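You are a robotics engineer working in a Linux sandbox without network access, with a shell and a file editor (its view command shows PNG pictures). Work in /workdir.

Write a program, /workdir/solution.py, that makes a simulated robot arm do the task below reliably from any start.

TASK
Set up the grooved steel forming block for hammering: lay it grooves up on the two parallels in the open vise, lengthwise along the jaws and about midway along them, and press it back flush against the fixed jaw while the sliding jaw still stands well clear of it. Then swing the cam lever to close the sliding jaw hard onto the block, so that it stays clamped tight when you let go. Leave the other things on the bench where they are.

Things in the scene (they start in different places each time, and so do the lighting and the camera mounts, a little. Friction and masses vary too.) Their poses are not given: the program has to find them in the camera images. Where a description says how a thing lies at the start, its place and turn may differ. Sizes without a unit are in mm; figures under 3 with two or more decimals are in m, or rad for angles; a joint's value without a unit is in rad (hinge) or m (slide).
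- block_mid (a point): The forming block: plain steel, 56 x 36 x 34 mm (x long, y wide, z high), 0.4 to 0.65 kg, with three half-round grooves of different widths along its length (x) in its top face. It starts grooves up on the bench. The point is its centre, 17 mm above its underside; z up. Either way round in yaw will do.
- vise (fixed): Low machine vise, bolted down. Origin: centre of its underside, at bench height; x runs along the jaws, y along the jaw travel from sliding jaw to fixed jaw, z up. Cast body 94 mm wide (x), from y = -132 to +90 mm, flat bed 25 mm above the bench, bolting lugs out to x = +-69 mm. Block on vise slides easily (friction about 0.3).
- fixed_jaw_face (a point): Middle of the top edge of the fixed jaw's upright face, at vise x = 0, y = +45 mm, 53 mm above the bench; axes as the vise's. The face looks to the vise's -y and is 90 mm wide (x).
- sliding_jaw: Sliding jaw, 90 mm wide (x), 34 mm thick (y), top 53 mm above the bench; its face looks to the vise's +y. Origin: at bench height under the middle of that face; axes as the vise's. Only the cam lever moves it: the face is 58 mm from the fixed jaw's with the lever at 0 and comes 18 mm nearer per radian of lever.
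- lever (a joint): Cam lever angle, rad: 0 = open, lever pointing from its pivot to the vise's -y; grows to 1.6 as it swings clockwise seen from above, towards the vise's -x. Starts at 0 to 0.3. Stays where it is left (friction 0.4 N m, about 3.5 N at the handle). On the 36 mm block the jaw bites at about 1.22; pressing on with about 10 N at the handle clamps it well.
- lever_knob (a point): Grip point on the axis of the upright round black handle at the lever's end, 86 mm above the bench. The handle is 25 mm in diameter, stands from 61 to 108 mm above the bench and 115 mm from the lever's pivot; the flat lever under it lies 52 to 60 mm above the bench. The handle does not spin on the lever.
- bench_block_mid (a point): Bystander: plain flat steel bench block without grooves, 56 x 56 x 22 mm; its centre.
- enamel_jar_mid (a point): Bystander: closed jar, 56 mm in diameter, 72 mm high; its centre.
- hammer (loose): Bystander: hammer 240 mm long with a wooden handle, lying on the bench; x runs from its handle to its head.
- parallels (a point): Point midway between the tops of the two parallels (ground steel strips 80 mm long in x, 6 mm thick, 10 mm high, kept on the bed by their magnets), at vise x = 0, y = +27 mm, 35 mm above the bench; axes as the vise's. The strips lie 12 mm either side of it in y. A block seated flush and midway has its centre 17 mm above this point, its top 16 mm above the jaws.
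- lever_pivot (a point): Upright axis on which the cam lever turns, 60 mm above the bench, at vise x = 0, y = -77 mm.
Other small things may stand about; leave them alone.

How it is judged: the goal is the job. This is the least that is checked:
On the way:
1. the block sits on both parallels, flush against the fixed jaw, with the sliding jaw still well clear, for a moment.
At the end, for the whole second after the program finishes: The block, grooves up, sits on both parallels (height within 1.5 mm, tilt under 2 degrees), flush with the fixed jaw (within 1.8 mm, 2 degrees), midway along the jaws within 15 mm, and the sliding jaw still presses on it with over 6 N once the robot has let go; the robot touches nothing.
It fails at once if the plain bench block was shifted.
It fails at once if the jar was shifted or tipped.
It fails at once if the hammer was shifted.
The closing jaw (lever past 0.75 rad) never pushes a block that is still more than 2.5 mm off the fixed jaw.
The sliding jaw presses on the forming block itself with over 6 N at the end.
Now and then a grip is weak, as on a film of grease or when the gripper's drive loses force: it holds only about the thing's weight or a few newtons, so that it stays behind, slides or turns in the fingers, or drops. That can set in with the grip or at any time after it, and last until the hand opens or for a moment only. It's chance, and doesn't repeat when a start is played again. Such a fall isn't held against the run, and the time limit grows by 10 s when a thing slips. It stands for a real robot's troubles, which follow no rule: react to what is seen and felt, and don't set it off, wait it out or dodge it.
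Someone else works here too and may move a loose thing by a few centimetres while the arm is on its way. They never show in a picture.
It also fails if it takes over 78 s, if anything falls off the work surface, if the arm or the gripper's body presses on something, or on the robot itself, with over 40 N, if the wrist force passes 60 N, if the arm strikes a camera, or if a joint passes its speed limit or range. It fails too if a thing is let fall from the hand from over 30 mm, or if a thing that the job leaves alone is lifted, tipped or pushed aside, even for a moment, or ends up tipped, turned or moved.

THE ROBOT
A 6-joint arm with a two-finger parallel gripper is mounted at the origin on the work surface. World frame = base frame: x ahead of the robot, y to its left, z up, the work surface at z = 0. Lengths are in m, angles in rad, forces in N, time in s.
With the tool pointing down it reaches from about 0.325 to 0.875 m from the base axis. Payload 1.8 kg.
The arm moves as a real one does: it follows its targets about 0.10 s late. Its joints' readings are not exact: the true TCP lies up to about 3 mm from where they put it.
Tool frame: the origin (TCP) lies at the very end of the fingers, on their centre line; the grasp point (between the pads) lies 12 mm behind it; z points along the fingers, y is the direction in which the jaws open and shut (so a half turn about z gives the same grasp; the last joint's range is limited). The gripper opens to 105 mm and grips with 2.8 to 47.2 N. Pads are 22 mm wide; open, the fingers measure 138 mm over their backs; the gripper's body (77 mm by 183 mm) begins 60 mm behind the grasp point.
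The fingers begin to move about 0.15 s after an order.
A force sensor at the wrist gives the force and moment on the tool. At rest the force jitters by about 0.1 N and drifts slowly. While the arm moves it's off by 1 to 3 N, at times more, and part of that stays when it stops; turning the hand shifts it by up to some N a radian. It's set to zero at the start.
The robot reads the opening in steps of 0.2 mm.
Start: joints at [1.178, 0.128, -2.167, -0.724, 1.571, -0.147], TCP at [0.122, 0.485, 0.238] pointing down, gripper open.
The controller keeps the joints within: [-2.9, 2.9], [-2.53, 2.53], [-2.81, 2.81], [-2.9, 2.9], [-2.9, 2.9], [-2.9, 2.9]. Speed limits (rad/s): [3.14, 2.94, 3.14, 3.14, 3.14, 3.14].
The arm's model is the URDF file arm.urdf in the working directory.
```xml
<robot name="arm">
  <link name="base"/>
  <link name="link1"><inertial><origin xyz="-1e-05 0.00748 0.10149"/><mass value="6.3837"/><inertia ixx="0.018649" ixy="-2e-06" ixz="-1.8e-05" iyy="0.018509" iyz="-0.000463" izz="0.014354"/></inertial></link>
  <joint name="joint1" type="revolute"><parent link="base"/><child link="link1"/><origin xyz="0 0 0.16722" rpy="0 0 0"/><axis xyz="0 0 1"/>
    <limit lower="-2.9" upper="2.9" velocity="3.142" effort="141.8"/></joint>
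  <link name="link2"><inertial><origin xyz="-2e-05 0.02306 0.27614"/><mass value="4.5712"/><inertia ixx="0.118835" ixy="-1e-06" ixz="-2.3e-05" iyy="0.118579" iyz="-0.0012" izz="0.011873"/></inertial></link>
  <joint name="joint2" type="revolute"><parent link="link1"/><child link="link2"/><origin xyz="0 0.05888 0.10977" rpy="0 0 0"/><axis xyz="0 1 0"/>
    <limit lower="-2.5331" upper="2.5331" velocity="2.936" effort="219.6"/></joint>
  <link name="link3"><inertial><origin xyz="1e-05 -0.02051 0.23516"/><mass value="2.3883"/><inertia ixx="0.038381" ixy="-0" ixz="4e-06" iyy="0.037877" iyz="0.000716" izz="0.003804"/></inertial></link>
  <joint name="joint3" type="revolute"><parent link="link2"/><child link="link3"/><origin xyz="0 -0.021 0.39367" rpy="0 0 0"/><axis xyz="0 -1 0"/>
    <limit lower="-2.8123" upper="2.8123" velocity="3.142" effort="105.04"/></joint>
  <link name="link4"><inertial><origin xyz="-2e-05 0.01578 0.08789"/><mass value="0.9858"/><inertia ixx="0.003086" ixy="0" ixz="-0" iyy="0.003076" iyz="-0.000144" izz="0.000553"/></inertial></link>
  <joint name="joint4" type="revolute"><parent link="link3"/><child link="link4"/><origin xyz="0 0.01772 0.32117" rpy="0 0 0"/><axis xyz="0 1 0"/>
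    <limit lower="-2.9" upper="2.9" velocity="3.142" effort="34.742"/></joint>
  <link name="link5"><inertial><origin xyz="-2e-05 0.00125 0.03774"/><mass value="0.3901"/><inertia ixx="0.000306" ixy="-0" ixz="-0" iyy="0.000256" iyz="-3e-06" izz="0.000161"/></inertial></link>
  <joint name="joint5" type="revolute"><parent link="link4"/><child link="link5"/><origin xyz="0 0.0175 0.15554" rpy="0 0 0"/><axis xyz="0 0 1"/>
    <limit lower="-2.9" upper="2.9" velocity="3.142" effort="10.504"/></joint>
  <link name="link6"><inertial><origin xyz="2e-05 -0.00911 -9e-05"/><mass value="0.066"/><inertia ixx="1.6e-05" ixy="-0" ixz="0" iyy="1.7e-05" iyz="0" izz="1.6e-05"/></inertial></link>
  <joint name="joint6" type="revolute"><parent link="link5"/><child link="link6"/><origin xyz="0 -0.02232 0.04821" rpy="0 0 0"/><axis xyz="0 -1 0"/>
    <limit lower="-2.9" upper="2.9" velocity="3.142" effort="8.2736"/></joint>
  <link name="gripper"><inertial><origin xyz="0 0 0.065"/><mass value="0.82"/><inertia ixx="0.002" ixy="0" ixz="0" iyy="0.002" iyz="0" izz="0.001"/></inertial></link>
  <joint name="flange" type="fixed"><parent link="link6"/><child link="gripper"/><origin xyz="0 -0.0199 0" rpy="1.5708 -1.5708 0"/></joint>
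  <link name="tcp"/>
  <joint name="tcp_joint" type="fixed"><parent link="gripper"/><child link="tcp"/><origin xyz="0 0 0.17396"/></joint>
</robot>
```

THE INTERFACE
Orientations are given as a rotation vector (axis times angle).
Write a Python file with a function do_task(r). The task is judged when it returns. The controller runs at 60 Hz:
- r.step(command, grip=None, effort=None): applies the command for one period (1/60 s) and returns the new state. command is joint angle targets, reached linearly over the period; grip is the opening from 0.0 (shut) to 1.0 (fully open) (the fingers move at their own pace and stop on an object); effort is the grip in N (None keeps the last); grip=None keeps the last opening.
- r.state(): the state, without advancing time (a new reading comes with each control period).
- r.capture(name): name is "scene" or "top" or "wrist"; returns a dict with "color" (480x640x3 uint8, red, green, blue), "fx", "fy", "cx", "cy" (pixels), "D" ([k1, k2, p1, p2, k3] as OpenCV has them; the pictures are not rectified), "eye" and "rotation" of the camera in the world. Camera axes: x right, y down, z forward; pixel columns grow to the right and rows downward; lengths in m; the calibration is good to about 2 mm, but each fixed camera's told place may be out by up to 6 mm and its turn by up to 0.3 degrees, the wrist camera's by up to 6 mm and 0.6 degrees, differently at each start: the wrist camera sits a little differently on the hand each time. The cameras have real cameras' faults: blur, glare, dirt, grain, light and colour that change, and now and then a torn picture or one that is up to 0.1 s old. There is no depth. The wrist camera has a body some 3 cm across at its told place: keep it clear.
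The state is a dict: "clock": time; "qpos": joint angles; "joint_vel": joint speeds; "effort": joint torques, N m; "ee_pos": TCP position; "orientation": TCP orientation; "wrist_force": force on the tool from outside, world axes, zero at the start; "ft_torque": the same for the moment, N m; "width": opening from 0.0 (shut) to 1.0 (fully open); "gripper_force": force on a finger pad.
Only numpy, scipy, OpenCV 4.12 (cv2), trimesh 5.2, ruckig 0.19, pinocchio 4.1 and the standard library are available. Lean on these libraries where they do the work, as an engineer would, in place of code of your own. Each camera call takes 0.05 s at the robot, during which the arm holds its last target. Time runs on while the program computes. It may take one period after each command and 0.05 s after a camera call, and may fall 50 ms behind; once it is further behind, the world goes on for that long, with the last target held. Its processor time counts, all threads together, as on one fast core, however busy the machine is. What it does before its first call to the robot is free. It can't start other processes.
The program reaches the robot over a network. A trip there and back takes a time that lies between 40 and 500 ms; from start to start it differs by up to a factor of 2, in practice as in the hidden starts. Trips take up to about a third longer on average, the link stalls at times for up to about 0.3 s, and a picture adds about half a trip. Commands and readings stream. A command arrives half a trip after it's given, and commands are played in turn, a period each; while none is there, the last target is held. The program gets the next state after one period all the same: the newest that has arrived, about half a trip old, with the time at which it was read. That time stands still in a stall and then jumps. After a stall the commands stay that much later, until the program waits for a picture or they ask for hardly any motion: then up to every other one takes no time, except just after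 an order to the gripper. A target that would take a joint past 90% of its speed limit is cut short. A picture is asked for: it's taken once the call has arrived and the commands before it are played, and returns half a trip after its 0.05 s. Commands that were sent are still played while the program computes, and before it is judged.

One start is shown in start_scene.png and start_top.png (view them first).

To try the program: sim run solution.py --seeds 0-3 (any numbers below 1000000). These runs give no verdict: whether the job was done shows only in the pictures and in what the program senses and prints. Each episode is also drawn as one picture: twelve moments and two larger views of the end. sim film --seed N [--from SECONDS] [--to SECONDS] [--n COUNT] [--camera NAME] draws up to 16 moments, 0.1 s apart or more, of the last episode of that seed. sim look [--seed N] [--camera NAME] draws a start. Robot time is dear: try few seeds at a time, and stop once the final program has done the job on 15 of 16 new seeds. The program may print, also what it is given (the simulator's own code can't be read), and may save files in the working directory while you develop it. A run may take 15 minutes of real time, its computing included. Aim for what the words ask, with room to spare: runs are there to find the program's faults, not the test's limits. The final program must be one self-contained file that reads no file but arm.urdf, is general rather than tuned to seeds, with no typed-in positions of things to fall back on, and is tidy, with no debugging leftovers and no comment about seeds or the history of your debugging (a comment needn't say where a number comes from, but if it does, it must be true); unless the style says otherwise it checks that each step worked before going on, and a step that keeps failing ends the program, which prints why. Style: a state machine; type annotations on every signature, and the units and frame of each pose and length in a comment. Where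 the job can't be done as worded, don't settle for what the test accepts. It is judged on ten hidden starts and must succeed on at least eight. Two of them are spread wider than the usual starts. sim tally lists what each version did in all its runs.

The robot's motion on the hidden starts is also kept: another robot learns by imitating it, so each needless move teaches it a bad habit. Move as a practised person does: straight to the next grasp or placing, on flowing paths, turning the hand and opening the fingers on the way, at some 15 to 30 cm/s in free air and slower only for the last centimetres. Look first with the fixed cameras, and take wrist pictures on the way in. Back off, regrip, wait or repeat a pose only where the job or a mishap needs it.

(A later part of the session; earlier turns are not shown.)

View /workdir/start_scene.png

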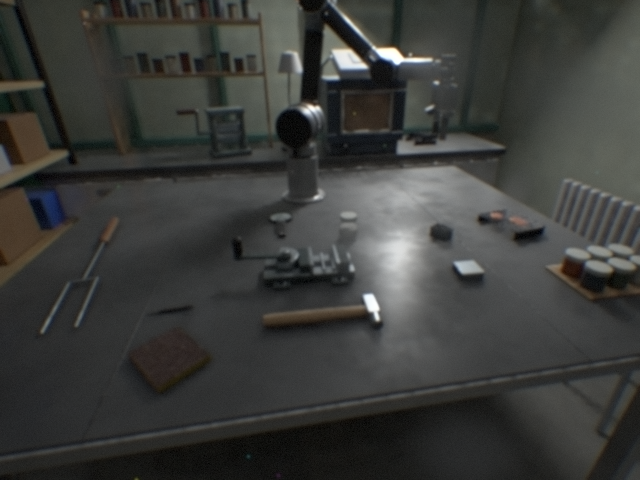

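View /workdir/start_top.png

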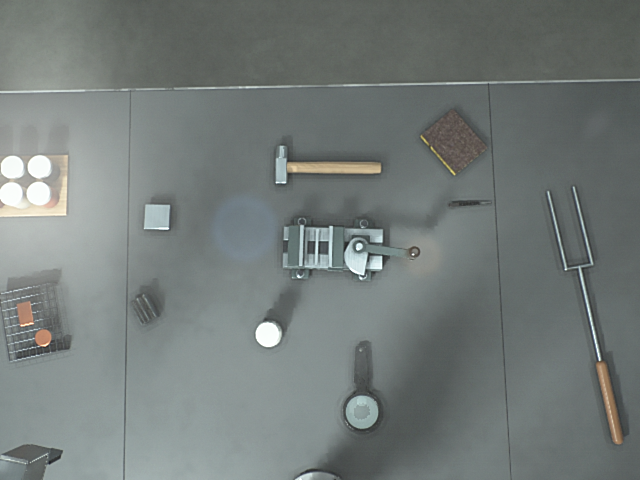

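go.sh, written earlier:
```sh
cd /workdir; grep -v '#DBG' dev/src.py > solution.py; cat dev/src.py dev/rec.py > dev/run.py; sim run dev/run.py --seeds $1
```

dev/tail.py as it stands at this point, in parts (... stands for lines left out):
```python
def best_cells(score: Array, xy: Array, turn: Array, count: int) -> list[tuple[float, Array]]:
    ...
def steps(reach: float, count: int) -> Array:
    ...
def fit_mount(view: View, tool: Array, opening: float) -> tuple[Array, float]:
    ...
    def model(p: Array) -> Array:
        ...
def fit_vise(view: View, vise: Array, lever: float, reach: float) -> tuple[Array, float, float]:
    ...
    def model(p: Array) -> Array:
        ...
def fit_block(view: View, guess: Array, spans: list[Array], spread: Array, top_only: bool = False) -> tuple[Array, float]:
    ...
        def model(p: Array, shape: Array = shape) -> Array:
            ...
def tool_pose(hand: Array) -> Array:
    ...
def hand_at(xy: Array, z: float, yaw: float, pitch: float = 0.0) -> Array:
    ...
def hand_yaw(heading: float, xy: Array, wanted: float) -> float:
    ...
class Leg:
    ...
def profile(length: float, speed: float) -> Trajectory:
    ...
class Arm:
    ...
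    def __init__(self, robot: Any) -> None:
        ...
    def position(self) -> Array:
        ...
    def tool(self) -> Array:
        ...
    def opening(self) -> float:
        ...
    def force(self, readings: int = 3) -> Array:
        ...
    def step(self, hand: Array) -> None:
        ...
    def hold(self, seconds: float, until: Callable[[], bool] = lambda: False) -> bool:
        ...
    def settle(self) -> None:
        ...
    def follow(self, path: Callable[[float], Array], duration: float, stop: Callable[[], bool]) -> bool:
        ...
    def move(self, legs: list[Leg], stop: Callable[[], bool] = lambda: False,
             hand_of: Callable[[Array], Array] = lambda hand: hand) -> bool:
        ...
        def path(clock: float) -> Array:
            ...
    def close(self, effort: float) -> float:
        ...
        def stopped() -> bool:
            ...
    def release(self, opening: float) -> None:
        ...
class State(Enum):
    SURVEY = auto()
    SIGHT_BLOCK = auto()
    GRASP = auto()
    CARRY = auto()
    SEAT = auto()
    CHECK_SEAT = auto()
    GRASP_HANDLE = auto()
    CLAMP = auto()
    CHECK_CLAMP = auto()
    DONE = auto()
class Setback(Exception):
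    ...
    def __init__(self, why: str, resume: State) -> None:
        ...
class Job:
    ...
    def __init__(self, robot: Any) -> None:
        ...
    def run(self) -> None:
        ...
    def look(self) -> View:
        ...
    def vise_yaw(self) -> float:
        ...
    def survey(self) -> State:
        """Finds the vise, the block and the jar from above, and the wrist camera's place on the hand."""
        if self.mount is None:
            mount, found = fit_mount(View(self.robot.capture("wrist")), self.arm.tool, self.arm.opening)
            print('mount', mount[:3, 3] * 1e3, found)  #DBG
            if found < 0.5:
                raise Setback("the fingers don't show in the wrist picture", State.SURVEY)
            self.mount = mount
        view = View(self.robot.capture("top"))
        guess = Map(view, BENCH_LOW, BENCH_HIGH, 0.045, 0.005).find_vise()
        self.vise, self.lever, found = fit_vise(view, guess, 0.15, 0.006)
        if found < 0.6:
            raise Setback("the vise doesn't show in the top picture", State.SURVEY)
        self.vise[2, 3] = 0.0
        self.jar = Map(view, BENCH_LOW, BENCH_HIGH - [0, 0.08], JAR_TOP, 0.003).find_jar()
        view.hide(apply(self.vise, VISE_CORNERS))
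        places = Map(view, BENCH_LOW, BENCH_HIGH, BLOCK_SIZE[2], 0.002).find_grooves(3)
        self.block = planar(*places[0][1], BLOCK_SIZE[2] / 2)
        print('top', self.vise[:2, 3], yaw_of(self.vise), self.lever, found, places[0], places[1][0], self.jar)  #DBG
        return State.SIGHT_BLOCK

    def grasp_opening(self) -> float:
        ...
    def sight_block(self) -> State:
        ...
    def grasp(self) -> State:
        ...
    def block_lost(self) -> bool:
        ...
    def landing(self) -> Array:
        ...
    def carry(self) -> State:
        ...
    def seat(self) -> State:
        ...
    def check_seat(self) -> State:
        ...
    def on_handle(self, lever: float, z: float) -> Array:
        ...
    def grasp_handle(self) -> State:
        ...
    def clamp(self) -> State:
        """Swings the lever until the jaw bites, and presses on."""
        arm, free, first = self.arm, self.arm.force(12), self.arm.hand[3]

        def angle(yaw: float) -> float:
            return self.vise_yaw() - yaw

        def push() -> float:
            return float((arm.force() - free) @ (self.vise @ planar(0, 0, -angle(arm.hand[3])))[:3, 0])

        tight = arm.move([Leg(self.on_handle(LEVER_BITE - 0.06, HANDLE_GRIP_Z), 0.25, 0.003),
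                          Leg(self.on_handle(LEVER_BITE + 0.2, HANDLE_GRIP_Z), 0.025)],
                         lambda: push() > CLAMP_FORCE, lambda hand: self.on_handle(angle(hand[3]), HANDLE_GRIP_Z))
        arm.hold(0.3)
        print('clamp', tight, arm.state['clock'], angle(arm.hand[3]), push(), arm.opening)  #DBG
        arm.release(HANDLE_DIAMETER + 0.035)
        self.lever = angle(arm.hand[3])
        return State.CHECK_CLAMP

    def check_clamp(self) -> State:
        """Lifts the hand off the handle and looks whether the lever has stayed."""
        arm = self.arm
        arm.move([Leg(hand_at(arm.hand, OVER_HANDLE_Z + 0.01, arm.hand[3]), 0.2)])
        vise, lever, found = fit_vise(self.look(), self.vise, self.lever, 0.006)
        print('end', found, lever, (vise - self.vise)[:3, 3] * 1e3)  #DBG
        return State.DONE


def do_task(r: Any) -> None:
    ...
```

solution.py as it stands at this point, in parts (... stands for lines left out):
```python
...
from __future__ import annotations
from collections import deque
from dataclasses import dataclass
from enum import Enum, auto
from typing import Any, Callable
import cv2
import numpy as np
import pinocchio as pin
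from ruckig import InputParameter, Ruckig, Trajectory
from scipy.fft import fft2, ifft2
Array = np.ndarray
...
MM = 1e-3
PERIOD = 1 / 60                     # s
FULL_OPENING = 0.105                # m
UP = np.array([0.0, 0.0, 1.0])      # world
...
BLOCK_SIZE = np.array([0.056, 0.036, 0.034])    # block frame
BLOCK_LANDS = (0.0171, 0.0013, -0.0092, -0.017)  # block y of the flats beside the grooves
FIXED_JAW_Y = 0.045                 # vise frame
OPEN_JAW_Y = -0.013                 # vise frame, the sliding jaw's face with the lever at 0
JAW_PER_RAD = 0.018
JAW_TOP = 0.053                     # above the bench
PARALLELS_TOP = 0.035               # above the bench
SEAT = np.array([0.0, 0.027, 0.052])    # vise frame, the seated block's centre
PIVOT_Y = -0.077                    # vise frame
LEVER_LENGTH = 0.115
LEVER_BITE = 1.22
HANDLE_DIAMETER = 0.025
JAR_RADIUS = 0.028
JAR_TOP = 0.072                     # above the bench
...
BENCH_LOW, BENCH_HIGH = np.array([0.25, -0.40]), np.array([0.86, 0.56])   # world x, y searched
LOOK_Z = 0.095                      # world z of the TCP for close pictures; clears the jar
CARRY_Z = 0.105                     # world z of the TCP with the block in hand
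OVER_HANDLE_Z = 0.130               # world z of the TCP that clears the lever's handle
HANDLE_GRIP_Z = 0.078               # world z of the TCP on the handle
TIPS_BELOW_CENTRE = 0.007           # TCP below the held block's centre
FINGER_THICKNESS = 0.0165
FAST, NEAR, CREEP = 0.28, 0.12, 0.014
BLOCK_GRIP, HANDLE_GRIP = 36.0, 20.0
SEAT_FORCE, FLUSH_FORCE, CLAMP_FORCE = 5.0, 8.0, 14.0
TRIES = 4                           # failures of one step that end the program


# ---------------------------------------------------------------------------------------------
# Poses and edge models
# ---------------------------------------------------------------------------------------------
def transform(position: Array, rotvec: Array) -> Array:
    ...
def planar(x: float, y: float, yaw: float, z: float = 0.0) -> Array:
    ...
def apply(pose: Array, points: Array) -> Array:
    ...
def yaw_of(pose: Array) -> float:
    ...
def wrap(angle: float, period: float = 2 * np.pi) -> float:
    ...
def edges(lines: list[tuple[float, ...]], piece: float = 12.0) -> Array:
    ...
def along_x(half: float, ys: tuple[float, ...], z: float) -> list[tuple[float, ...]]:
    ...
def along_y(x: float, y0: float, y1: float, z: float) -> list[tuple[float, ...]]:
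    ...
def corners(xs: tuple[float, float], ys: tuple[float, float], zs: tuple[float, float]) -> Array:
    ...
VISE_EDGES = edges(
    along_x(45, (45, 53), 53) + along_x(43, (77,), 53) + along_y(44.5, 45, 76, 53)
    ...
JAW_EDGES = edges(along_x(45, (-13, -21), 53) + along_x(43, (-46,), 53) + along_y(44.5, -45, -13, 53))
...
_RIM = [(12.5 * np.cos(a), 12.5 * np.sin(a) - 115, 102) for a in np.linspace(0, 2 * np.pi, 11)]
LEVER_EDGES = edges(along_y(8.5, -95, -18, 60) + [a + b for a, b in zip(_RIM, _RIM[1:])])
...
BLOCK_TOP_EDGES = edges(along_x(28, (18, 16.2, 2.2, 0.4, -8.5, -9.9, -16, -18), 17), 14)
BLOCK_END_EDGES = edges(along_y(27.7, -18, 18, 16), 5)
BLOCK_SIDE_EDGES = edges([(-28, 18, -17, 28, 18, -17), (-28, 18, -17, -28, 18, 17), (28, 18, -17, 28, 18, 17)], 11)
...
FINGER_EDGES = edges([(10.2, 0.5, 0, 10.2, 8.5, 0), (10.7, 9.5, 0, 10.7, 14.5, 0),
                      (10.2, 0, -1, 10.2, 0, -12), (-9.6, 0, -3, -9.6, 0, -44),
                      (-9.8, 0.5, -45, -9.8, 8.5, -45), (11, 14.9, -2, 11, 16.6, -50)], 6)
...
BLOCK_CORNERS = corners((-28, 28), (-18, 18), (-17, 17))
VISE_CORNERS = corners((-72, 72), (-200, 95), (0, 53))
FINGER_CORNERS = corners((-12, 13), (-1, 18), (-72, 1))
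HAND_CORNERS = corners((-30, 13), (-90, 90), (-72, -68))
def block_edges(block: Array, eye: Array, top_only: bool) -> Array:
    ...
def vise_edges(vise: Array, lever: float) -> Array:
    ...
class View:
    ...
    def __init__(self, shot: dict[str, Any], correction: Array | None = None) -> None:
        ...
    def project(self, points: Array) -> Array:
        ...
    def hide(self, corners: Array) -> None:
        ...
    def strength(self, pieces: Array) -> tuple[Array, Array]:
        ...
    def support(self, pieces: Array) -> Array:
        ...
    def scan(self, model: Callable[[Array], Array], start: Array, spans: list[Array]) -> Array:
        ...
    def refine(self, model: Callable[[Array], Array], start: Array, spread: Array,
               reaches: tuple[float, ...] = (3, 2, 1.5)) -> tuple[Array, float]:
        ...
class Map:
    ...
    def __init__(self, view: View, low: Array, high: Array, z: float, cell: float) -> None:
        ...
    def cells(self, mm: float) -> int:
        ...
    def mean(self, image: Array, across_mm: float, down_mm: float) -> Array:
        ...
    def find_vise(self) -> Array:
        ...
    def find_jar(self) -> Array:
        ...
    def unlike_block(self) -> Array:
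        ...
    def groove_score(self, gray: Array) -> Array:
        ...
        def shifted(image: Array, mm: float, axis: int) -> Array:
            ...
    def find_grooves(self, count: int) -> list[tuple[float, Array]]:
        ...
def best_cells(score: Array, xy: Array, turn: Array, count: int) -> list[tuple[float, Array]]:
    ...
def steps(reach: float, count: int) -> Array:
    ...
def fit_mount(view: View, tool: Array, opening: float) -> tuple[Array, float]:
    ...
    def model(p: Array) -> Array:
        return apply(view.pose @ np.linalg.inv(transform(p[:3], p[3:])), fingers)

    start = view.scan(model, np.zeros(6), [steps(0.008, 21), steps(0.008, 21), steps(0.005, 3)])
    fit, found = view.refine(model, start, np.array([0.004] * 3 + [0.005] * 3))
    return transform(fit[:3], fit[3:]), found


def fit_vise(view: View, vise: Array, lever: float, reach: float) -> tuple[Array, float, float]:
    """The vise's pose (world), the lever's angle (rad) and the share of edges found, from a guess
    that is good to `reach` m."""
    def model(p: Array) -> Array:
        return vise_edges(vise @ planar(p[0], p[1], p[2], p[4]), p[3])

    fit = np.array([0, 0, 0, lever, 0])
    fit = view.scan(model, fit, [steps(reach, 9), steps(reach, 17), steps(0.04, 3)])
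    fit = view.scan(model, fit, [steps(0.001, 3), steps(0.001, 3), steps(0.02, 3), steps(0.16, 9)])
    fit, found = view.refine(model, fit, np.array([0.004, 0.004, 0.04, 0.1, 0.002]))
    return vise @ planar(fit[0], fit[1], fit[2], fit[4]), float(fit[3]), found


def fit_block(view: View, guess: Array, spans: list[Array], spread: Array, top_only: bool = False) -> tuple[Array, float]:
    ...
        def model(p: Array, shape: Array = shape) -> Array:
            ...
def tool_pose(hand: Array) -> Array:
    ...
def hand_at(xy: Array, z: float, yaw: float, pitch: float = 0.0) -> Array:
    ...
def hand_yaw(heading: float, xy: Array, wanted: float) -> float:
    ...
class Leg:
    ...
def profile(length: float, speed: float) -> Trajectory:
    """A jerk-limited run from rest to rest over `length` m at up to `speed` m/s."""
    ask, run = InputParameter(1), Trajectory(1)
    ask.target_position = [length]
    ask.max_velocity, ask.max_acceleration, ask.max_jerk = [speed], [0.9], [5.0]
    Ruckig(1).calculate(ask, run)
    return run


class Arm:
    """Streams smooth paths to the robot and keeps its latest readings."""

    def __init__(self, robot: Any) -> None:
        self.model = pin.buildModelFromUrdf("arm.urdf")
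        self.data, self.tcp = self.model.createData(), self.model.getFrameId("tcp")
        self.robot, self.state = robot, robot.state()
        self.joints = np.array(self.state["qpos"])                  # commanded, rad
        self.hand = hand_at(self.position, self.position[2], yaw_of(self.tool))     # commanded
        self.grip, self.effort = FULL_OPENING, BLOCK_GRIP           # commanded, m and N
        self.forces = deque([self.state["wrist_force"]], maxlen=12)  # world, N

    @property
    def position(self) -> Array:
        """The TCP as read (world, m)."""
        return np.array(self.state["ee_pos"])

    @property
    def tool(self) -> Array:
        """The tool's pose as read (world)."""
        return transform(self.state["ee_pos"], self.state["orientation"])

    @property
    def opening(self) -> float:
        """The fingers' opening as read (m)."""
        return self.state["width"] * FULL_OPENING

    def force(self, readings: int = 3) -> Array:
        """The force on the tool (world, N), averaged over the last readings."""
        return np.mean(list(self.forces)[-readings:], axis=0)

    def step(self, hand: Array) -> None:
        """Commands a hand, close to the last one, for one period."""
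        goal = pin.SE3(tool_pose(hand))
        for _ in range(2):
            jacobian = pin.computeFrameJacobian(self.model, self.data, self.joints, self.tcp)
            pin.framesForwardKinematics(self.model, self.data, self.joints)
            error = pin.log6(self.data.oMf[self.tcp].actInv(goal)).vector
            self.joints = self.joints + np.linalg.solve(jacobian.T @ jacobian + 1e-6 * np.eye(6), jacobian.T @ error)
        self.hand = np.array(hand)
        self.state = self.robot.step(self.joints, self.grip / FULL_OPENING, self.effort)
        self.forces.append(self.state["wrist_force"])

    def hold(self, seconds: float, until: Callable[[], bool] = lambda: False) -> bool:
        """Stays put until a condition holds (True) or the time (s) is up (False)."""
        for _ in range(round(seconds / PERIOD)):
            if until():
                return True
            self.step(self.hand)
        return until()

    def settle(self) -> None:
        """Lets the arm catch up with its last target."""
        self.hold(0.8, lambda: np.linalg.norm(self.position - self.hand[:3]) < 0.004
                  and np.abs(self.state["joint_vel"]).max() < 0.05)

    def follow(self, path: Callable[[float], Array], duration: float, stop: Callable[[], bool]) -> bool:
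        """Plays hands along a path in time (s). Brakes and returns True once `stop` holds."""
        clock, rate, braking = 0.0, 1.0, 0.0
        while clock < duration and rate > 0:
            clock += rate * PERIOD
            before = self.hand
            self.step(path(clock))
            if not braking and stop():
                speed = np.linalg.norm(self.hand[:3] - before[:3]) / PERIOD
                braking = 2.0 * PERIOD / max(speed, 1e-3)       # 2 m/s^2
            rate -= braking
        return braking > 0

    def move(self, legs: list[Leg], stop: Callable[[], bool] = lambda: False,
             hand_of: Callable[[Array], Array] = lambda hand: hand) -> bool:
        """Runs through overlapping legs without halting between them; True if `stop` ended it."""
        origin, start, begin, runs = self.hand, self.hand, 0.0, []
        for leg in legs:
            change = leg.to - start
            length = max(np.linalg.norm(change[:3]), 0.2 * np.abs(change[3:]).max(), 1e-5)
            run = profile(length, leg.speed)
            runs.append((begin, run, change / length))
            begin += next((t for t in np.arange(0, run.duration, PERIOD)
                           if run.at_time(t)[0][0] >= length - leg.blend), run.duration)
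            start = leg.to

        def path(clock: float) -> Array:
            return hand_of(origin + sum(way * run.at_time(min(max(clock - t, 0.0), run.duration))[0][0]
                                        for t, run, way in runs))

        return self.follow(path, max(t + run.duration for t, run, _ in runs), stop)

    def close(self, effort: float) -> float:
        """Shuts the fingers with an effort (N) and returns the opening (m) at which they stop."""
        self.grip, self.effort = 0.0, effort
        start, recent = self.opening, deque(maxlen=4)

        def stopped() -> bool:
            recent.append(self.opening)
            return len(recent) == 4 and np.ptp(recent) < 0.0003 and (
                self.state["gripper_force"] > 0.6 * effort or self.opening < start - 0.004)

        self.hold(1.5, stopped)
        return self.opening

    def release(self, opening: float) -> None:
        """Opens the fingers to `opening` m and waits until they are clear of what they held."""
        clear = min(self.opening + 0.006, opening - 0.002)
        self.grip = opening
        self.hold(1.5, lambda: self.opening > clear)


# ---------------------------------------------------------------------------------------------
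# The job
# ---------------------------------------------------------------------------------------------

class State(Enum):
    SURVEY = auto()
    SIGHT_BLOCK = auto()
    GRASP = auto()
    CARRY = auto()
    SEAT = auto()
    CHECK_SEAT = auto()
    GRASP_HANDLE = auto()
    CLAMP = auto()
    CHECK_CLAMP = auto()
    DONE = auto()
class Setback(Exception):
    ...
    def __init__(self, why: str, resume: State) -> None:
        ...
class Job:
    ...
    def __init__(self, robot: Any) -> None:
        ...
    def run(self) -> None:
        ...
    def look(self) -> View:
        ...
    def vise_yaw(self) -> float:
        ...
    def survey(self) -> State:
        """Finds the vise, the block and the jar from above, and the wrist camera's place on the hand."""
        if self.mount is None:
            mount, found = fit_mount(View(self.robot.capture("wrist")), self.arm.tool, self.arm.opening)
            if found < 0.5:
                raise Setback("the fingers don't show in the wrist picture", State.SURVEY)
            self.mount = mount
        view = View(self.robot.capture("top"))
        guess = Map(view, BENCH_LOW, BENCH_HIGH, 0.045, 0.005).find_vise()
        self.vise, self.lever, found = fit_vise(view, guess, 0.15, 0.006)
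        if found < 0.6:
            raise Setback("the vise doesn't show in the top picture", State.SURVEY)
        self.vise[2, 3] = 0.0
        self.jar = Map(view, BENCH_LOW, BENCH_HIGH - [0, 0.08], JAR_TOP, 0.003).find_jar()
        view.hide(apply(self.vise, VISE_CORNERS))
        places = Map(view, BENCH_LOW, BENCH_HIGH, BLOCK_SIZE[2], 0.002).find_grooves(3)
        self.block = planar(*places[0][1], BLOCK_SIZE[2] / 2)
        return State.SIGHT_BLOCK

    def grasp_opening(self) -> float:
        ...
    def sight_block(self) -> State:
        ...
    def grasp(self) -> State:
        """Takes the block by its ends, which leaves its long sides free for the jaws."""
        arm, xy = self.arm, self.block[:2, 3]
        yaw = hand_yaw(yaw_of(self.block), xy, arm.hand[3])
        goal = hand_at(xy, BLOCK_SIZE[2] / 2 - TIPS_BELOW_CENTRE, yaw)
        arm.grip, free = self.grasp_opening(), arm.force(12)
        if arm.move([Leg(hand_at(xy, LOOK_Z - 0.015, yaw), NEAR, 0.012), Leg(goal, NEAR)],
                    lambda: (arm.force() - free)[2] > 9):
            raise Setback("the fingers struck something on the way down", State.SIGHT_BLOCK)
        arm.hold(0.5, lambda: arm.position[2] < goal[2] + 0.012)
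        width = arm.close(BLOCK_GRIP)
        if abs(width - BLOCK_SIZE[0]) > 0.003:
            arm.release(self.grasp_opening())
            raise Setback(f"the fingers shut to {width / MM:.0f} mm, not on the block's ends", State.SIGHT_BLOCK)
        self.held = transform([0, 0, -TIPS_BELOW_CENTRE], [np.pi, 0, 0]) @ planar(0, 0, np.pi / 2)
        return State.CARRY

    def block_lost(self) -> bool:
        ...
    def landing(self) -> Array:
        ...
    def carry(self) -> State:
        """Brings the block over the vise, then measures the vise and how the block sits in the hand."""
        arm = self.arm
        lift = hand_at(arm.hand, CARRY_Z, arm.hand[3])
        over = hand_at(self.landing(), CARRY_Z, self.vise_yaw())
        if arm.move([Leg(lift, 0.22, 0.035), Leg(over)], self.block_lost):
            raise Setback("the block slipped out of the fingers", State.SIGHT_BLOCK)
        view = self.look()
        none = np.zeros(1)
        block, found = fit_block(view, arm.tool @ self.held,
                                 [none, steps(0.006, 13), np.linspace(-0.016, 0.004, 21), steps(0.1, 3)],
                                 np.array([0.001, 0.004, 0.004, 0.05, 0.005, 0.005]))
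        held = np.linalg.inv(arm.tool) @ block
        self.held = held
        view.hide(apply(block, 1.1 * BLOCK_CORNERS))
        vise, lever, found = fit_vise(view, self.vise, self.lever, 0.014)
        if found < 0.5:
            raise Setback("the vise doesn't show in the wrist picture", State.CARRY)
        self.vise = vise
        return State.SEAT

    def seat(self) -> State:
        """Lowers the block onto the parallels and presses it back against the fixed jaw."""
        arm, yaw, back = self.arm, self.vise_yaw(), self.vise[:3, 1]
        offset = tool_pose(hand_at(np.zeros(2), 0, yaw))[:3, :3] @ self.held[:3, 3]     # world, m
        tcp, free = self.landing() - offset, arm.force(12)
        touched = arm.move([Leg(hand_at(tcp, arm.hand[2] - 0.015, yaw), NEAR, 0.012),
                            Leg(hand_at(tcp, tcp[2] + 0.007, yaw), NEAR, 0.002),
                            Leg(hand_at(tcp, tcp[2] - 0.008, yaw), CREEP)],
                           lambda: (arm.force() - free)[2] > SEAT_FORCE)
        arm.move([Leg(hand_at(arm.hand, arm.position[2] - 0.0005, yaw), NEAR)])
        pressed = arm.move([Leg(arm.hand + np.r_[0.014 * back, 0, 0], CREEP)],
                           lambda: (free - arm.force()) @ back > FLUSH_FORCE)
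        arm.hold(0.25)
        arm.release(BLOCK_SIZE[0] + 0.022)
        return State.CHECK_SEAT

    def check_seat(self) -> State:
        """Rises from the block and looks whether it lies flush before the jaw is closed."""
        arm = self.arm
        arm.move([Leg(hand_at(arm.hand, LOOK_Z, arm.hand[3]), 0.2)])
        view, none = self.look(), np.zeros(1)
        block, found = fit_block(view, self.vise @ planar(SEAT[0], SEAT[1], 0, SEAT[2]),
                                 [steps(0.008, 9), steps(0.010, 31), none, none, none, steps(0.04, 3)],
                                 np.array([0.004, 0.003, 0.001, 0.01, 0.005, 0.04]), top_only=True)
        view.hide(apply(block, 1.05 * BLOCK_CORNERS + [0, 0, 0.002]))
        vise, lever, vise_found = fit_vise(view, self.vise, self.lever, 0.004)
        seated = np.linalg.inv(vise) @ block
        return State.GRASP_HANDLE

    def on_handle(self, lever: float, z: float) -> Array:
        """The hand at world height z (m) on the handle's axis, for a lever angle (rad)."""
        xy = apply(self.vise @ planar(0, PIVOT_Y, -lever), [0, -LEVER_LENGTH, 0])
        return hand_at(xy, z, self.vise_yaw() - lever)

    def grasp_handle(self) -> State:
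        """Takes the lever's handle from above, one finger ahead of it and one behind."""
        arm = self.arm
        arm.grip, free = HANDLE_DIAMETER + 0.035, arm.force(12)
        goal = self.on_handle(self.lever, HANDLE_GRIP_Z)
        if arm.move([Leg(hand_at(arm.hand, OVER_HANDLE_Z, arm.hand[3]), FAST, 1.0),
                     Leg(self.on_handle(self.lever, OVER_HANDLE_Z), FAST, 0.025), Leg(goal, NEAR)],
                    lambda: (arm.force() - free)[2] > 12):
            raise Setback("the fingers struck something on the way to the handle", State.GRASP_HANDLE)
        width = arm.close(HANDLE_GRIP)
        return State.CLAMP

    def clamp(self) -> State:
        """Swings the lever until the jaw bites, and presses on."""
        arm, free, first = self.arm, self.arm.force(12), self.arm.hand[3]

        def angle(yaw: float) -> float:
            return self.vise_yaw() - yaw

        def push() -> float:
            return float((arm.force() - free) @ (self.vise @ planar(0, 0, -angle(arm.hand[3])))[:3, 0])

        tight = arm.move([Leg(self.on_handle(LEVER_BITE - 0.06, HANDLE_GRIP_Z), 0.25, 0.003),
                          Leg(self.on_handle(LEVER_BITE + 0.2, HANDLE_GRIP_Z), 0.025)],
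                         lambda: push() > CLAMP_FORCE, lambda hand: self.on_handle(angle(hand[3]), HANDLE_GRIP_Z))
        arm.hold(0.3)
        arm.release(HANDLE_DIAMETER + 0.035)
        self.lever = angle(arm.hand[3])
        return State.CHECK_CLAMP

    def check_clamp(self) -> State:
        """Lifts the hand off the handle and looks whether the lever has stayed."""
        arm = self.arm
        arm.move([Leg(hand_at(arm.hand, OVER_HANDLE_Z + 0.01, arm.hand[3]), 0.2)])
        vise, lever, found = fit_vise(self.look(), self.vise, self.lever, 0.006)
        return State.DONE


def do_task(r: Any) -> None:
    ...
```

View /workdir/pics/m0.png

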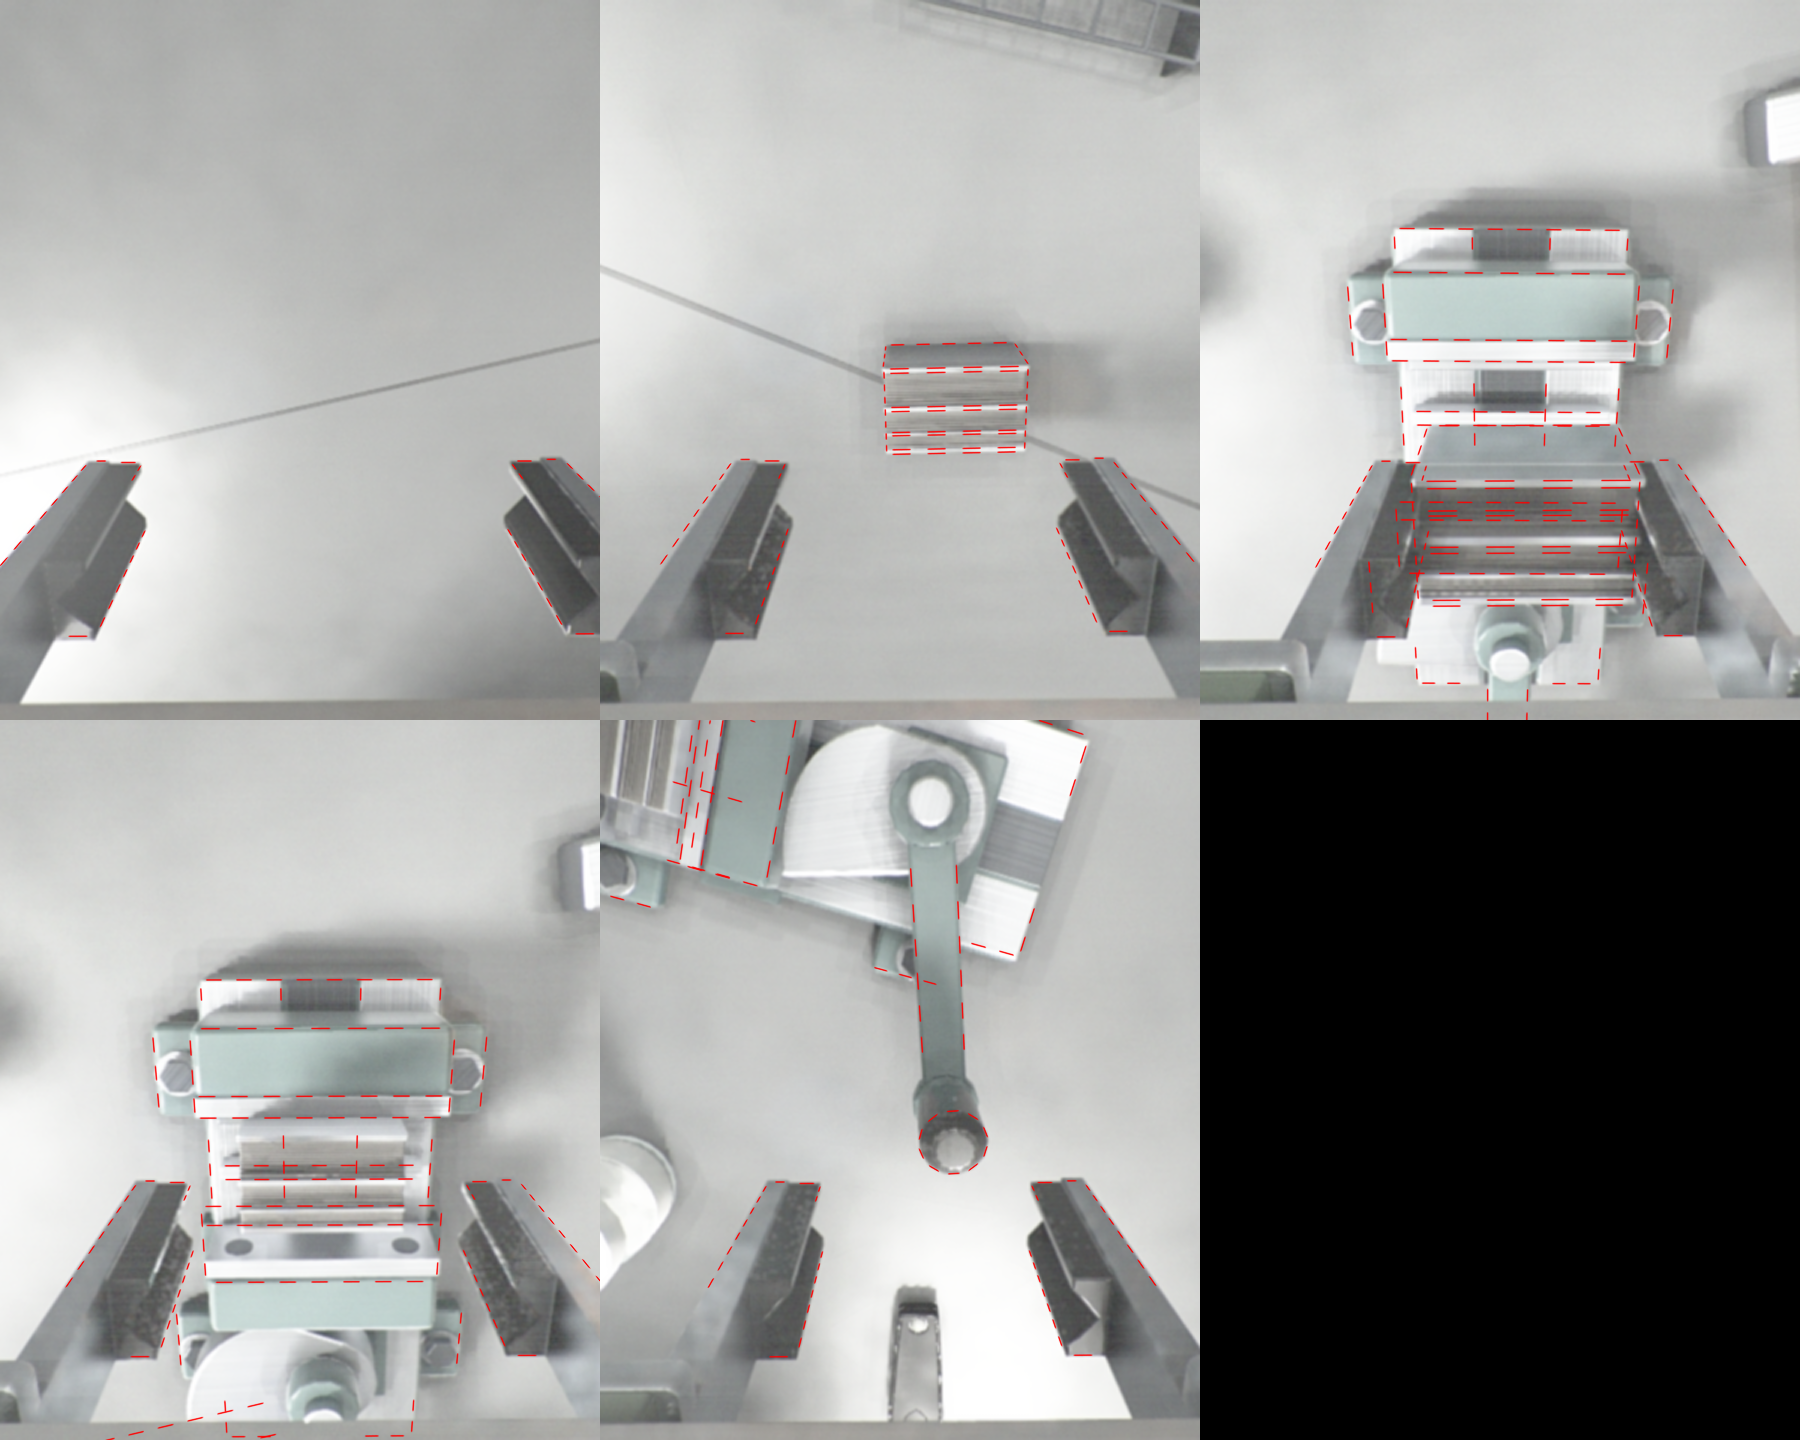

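```bash
cd /workdir; python3 - <<'E'
s=open('dev/src.py').read()
a=s.index("    def seat(self)");b=s.index("    def check_seat(self)")
s=s[:a]+'''    def seat(self) -> State:
        """Lowers the block until it is felt to rest on the parallels."""
        arm, yaw = self.arm, self.vise_yaw()
        offset = tool_pose(hand_at(np.zeros(2), 0, yaw))[:3, :3] @ self.held[:3, 3]     # world, m
        tcp, free = self.landing() - offset, arm.force(12)
        touched = arm.move([Leg(hand_at(tcp, arm.hand[2] - 0.015, yaw), NEAR, 0.012),
                            Leg(hand_at(tcp, tcp[2] + 0.005, yaw), NEAR, 0.002),
                            Leg(hand_at(tcp, tcp[2] - 0.009, yaw), CREEP)],
                           lambda: (arm.force(2) - free)[2] > SEAT_FORCE)
        print('down', touched, arm.state['clock'], (arm.position - tcp) * 1e3, (arm.hand[:3] - tcp) * 1e3, arm.opening)  #DBG
        return State.PRESS

    def press(self) -> State:
        """Slides the block back until it is felt to bear on the fixed jaw, and lets go."""
        arm, back = self.arm, self.vise[:3, 1]
        start, free = arm.position, arm.force(12)
        resting = hand_at(arm.hand, start[2] + 0.0003, arm.hand[3], arm.hand[4])
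        gap = SEAT[1] - apply(np.linalg.inv(self.vise) @ arm.tool, self.held[:3, 3])[1]

        def travel() -> float:
            return float((arm.position - start) @ back)

        def bears() -> bool:
            return travel() > gap - 0.003 and (free - arm.force()) @ back > FLUSH_FORCE

        arm.move([Leg(resting, NEAR, 1.0), Leg(resting + np.r_[(gap + 0.018) * back, 0, 0], 0.022)],
                 lambda: bears() or travel() > gap + 0.004)
        arm.hold(0.25)
        print('back', bears(), arm.state['clock'], gap * 1e3, travel() * 1e3, (arm.hand[:3] - start) @ back * 1e3, (arm.force() - free) @ self.vise[:3, :3], arm.opening)  #DBG
        arm.let_go(BLOCK_SIZE[0] + 0.022)
        return State.CHECK_SEAT

'''+s[b:]
s=s.replace("    SEAT = auto()\n","    SEAT = auto()\n    PRESS = auto()\n")
a=s.index("    def release(self");b=s.index("# ----",a)
s=s[:a]+'''    def let_go(self, opening: float) -> None:
        """Eases off any push while the fingers open towards `opening` m, until they are clear."""
        clear = min(self.opening + 0.006, opening - 0.002)
        self.grip = opening
        self.move([Leg(np.r_[self.position, self.hand[3:]])])
        self.hold(1.5, lambda: self.opening > clear)


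'''+s[b:]
s=s.replace("arm.release(","arm.let_go(")
s=s.replace('''        width = arm.close(HANDLE_GRIP)
        print('handle', width, arm.state['clock'], arm.force() - free)  #DBG
''','''        arm.grip, arm.effort = HANDLE_DIAMETER + 0.004, HANDLE_GRIP
''').replace("HANDLE_GRIP = 36.0, 20.0","HANDLE_GRIP = 36.0, 40.0").replace("SEAT_FORCE, FLUSH_FORCE, CLAMP_FORCE = 5.0, 8.0, 14.0","SEAT_FORCE, FLUSH_FORCE, CLAMP_FORCE = 4.0, 8.0, 13.0").replace("0.28, 0.12, 0.014","0.28, 0.14, 0.012")
s=s.replace("arm.grip, free = HANDLE_DIAMETER + 0.035, arm.force(12)","arm.grip, free = HANDLE_DIAMETER + 0.025, arm.force(12)")
s=s.replace("LEVER_BITE - 0.06, HANDLE_GRIP_Z), 0.25","LEVER_BITE - 0.02, HANDLE_GRIP_Z), 0.28").replace("LEVER_BITE + 0.2, HANDLE_GRIP_Z), 0.025","LEVER_BITE + 0.25, HANDLE_GRIP_Z), 0.03")
s=s.replace("push(), arm.opening)  #DBG","push(), arm.opening, angle(yaw_of(arm.tool)), arm.force() - free)  #DBG")
s=s.replace("print('end', found, lever, (vise - self.vise)[:3, 3] * 1e3)","print('end', found, lever, (vise - self.vise)[:3, 3] @ self.vise[:3, :3] * 1e3, (np.linalg.inv(arm.tool) @ vise @ planar(0, PIVOT_Y, -lever))[:3] @ [0, -115, 100, 1000])")
s=s.replace("self.lever = angle(arm.hand[3])","self.lever = LEVER_BITE")
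s=s.replace('''    fit = view.scan(model, fit, [steps(0.001, 3), steps(0.001, 3), steps(0.02, 3), steps(0.16, 9)])
    fit, found = view.refine(model, fit, np.array([0.004, 0.004, 0.04, 0.1, 0.002]))''','''    fit = view.scan(model, fit, [steps(0.001, 3), steps(0.001, 3), steps(0.02, 3), steps(swing, 9)])
    fit, found = view.refine(model, fit, np.array([0.004, 0.004, 0.04, swing / 2, 0.002]))''').replace("lever: float, reach: float) -> tuple[Array, float, float]","lever: float, reach: float, swing: float) -> tuple[Array, float, float]").replace("good to `reach` m.","good to `reach` m and `swing` rad of the lever.")
s=s.replace("0.15, 0.006)","0.15, 0.006, 0.16)").replace("self.lever, 0.014)","self.lever, 0.016, 0.03)").replace("self.lever, 0.004)","self.lever, 0.004, 0.03)").replace("self.lever, 0.006)","self.lever, 0.006, 0.12)")
s=s.replace("self.mount = mount\n","self.mount = mount\n").replace("print('mount', mount[:3, 3] * 1e3, found)","print('mount', mount[:3, 3] * 1e3, np.degrees(cv2.Rodrigues(mount[:3, :3].copy())[0].ravel()), found)")
open('dev/src.py','w').write(s)
E
sed -i 's/j\[.lever.\],.006)/j["lever"],.006,.12)/' dev/ov.py; bash dev/go.sh 2-7
```

```text
seed 2: ran (17.07 s, 0.23 s of it while the program computed)
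  peaks (forces smoothed over 0.04 s; joint_speed as a share of its limit): {'wrist_N': 33.41, 'joint_speed': 0.48}; upsets: ['block was moved 19 mm at 1.8 s']
  printed:
    mount [-0.864 -4.669 -1.217] [-0.111 -0.11  -0.315] 0.925
    top [ 0.479 -0.131] -0.23407173087397296 0.09317505447632658 0.8913043478260869 (0.2715527415275574, array([0.488, 0.332, 0.   ])) 0.14049136638641357 [0.409 0.092]
    block 0.8368210792541504 0.9122807017543859 [ 6.46   1.202 -0.178] 0.021420048202015485
    held 0.975 [ 0.839 -0.108 -9.92 ] [ 0.003 -0.002 -1.   ] [ 0.003 -1.     0.002]
    vise 0.8360655737704918 [-6.359  1.038  0.297] -0.012401630554335935 0.06317505447632658
    down True 8.2667 [ 0.555 -0.184  0.322] [ 0.     0.    -2.212] 0.05569903189066058
    back True 9.2833 5.539989540885155 4.749471097178507 15.450089613416726 [  8.276 -22.912  10.556] 0.05569903189066058
    seated 0.782608695652174 0.725 [ 1.16  -0.028 -0.07 ] -0.0032668517929142996 [ 0.    -0.002  1.   ] [-0.086 -0.006  0.139] 0.1295994471221244
    clamp True 14.3333 1.2708810499613772 23.141728557302667 0.029293564920273345 1.2782528933396695 [  5.478 -22.882 -22.786]
    end 0.6395348837209303 1.2311779711354034 [ 2.24  -1.44  -2.183] [ 4.124  4.967 42.771]
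    The block is seated and clamped.
    rec 4 survey 0.0 | sight_block 0.0 | grasp 2.7 | carry 4.1 | seat 6.9 | press 8.3 | check_seat 9.7 | grasp_handle 10.7 | clamp 12.3 | check_clamp 14.7
seed 3: ran (17.52 s, 0.23 s of it while the program computed)
  peaks (forces smoothed over 0.04 s; joint_speed as a share of its limit): {'wrist_N': 36.15, 'joint_speed': 0.47}; upsets: ['block was moved 25 mm at 1.3 s']
  printed:
    mount [-0.602 -0.762  3.162] [-0.041  0.135  0.073] 0.9
    top [ 0.609 -0.103] 0.029962630166639005 0.00044807706361491115 0.8695652173913043 (0.3913470506668091, array([0.426, 0.324, 2.88 ])) 0.25213658809661865 [0.421 0.116]
    block 0.9125052690505981 0.8771929824561403 [-16.703  31.107   1.574] 0.003944638704240777
    held 0.8292682926829268 [ 0.018 -0.293 -8.58 ] [ 0.013 -0.    -1.   ] [ 0.001 -1.     0.   ]
    vise 0.8382352941176471 [-1.16   6.868  0.869] -0.024530422731549168 -0.02955192293638509
    down True 8.775 [ 0.705 -0.222 -0.864] [ 0.     0.    -4.612] 0.05569903189066058
    back True 9.675 5.718513447201746 5.384947997239075 13.066251819048986 [  7.094 -25.722   9.087] 0.05569903189066058
    seated 0.8695652173913043 0.7804878048780488 [ 2.914 -0.068 -0.717] -0.006016486303734948 [-0.     0.001  1.   ] [ 0.503 -0.53  -0.183] 0.03999162851855857
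    clamp True 14.7333 1.265881049961377 27.345862061316613 0.029293564920273345 1.2727338653775173 [ 15.576 -23.722 -22.296]
    end 0.5194805194805194 1.2137189478193644 [ 3.553 -1.63  -2.295] [ 5.67   5.556 42.406]
    The block is seated and clamped.
    rec 3 survey 0.0 | sight_block 0.0 | grasp 2.6 | carry 4.2 | seat 7.2 | press 8.8 | check_seat 10.1 | grasp_handle 11.0 | clamp 12.7 | check_clamp 15.1
seed 4: ran (17.3 s, 0.23 s of it while the program computed)
  peaks (forces smoothed over 0.04 s; joint_speed as a share of its limit): {'wrist_N': 34.43, 'joint_speed': 0.51}
  printed:
    mount [-0.274  1.925 -3.693] [-0.046  0.053  0.241] 0.95
    top [ 0.53  -0.028] -0.24258165527152525 0.2081428404324355 0.8840579710144928 (0.7463101148605347, array([0.484, 0.368, 1.833])) 0.1332566887140274 [0.439 0.098]
    block 0.9038773775100708 0.7368421052631579 [ 0.933  4.587 -0.907] -0.006130920576735477
    held 0.926829268292683 [ 1.375 -0.268 -8.66 ] [ 0.007 -0.    -1.   ] [-0. -1.  0.]
    vise 0.7719298245614035 [4.489 2.775 0.512] -0.0114920199676668 0.1781428404324355
    down True 8.7 [ 0.768 -0.87  -1.168] [ 0.     0.    -3.812] 0.05569903189066058
    back True 9.5 6.149788857010337 5.864575824785397 11.289490938431616 [ -4.356 -23.281  17.156] 0.05569903189066058
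    seated 0.9130434782608695 0.8860759493670886 [ 1.63   0.032 -1.001] -0.0007926727235307508 [-0.001  0.     1.   ] [ 0.032 -0.634  0.229] 0.23894988491189142
    clamp True 14.475 1.2833810499613771 23.92164352398817 0.029293564920273345 1.292907716957603 [  9.348 -23.623 -21.545]
    end 0.6625 1.237645141367812 [ 1.869 -1.85  -1.529] [ 4.578  4.128 41.231]
    The block is seated and clamped.
    rec 2 survey 0.0 | sight_block 0.0 | grasp 2.7 | carry 4.2 | seat 7.2 | press 8.7 | check_seat 9.8 | grasp_handle 10.8 | clamp 12.5 | check_clamp 14.8
seed 5: ran (19.35 s, 0.25 s of it while the program computed)
  peaks (forces smoothed over 0.04 s; joint_speed as a share of its limit): {'wrist_N': 31.75, 'joint_speed': 0.54}
  printed:
    mount [-1.416  4.018 -0.476] [-0.139 -0.015 -0.109] 0.9
    top [0.479 0.056] -0.13041911328740619 0.17061755866496775 0.9420289855072463 (0.44870272278785706, array([0.362, 0.352, 1.833])) 0.1455649733543396 [0.361 0.14 ]
    block 0.7918145656585693 0.7719298245614035 [-3.213  5.289 -1.792] -0.003870033261685668
    4.1 s, GRASP: the fingers shut to 60 mm, not on the block's ends
    block 0.8206821084022522 0.8596491228070176 [ 0.828 -0.26   1.31 ] -0.0029931263102600525
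    held 0.9512195121951219 [ 1.198  0.071 -8.438] [ 0.011 -0.002 -1.   ] [ 0.004 -1.     0.002]
    vise 0.7884615384615384 [-0.772  2.016  0.432] -0.026985568443478575 0.14061755866496775
    down True 10.5583 [ 0.499 -0.44  -0.393] [ 0.     0.    -2.612] 0.05569903189066058
    back True 11.4917 5.859037039630487 4.9309100989791235 13.929931354565582 [ -1.356 -22.55   25.809] 0.05569903189066058
    seated 0.9347826086956522 0.6923076923076923 [ 0.629 -0.787 -0.06 ] 0.001556187015981663 [0.    0.001 1.   ] [ 0.415 -0.031 -0.745] 0.144358904515296
    clamp True 16.5833 1.2883810499613773 28.072852242248594 0.029293564920273345 1.298516681089525 [  6.151 -27.521 -12.414]
    end 0.6125 1.2082144681987148 [ 3.092 -2.352 -1.713] [ 1.775  4.664 41.922]
    The block is seated and clamped.
    rec 5 survey 0.0 | sight_block 0.0 | grasp 2.3 | sight_block 4.1 | grasp 5.3 | carry 6.8 | seat 9.2 | press 10.6 | check_seat 11.9 | grasp_handle 12.9 | clamp 14.5 | check_clamp 17.0
seed 6: ran (17.56 s, 0.23 s of it while the program computed)
  peaks (forces smoothed over 0.04 s; joint_speed as a share of its limit): {'wrist_N': 43.05, 'joint_speed': 0.61}
  printed:
    mount [-2.579 -1.565  4.603] [0.01  0.187 0.023] 0.875
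    top [ 0.494 -0.072] -0.07912311303945783 0.19108906141952564 0.9130434782608695 (0.5941689014434814, array([0.534, 0.188, 1.833])) 0.15275432169437408 [0.379 0.086]
    block 0.8920348882675171 0.8771929824561403 [2.84  4.889 0.055] 0.03172806067664946
    held 0.9473684210526315 [ 2.577  0.31  -9.871] [-0.008  0.001 -1.   ] [-0.001 -1.    -0.001]
    vise 0.6935483870967742 [0.589 4.82  0.071] -0.017021446099130824 0.16108906141952564
    down True 8.675 [-0.603 -1.499  0.34 ] [ 0.     0.    -2.212] 0.05569903189066058
    back True 9.575 7.049173254601526 8.229408298916997 14.390799882017207 [  8.923 -25.039  10.205] 0.05569903189066058
    seated 0.9565217391304348 0.8354430379746836 [ 0.224 -0.325 -0.372] 0.0023260207214749642 [0. 0. 1.] [ 0.177 -0.145 -0.187] 0.19132624615630436
    clamp True 14.6833 1.290881049961377 31.450723243634005 0.029293564920273345 1.295025348235589 [ 12.606 -29.646 -27.577]
    end 0.6375 1.2389374453115505 [ 1.954 -1.1   -1.001] [ 4.75   5.282 41.761]
    The block is seated and clamped.
    rec 6 survey 0.0 | sight_block 0.0 | grasp 3.5 | carry 5.0 | seat 7.3 | press 8.7 | check_seat 9.9 | grasp_handle 11.0 | clamp 12.6 | check_clamp 15.0
seed 7: ran (17.58 s, 0.22 s of it while the program computed)
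  peaks (forces smoothed over 0.04 s; joint_speed as a share of its limit): {'wrist_N': 47.29, 'joint_speed': 0.5}
  printed:
    mount [ 1.276 -0.521  1.592] [ 0.109 -0.009  0.053] 0.9
    top [0.588 0.014] -0.1601400843983928 0.062062449097905044 0.9057971014492754 (0.3086669445037842, array([0.446, 0.408, 1.44 ])) 0.13712221384048462 [0.427 0.053]
    block 0.9318763613700867 0.8596491228070176 [-3.247  1.94   0.022] 0.015225012393169646
    held 0.8571428571428571 [ 1.236 -0.645 -9.897] [ 0.003  0.001 -1.   ] [-0.002 -1.    -0.001]
    vise 0.7741935483870968 [0.467 3.633 0.212] -0.010708755914744544 0.032062449097905045
    down True 8.3083 [ 1.138 -0.612  0.249] [ 0.     0.    -2.812] 0.05569903189066058
    back True 9.1833 5.910228492863548 6.838869280284785 12.516821280654355 [  0.294 -20.278  18.991] 0.05569903189066058
    seated 0.8913043478260869 0.8641975308641975 [ 0.944 -0.279 -0.961] -0.0012355784708295318 [-0.    -0.001  1.   ] [ 0.081 -0.035  0.148] 0.09523273286742243
    clamp True 14.6417 1.3408810499613768 29.07073007226165 0.029293564920273345 1.3376840980785807 [ 13.934 -28.298 -23.968]
    end 0.6551724137931034 1.2336737021457074 [ 1.35  -0.449 -1.977] [ 5.003  5.15  41.616]
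    The block is seated and clamped.
    rec 7 survey 0.0 | sight_block 0.0 | grasp 2.6 | carry 4.0 | seat 6.9 | press 8.3 | check_seat 9.5 | grasp_handle 10.5 | clamp 12.2 | check_clamp 15.1
seed 2 drawn, picture: /workdir/pics/film_14_2.png
seed 3 drawn, picture: /workdir/pics/film_14_3.png
seed 4 drawn, picture: /workdir/pics/film_14_4.png
seed 5 drawn, picture: /workdir/pics/film_14_5.png
seed 6 drawn, picture: /workdir/pics/film_14_6.png
seed 7 drawn, picture: /workdir/pics/film_14_7.png
6 run
```

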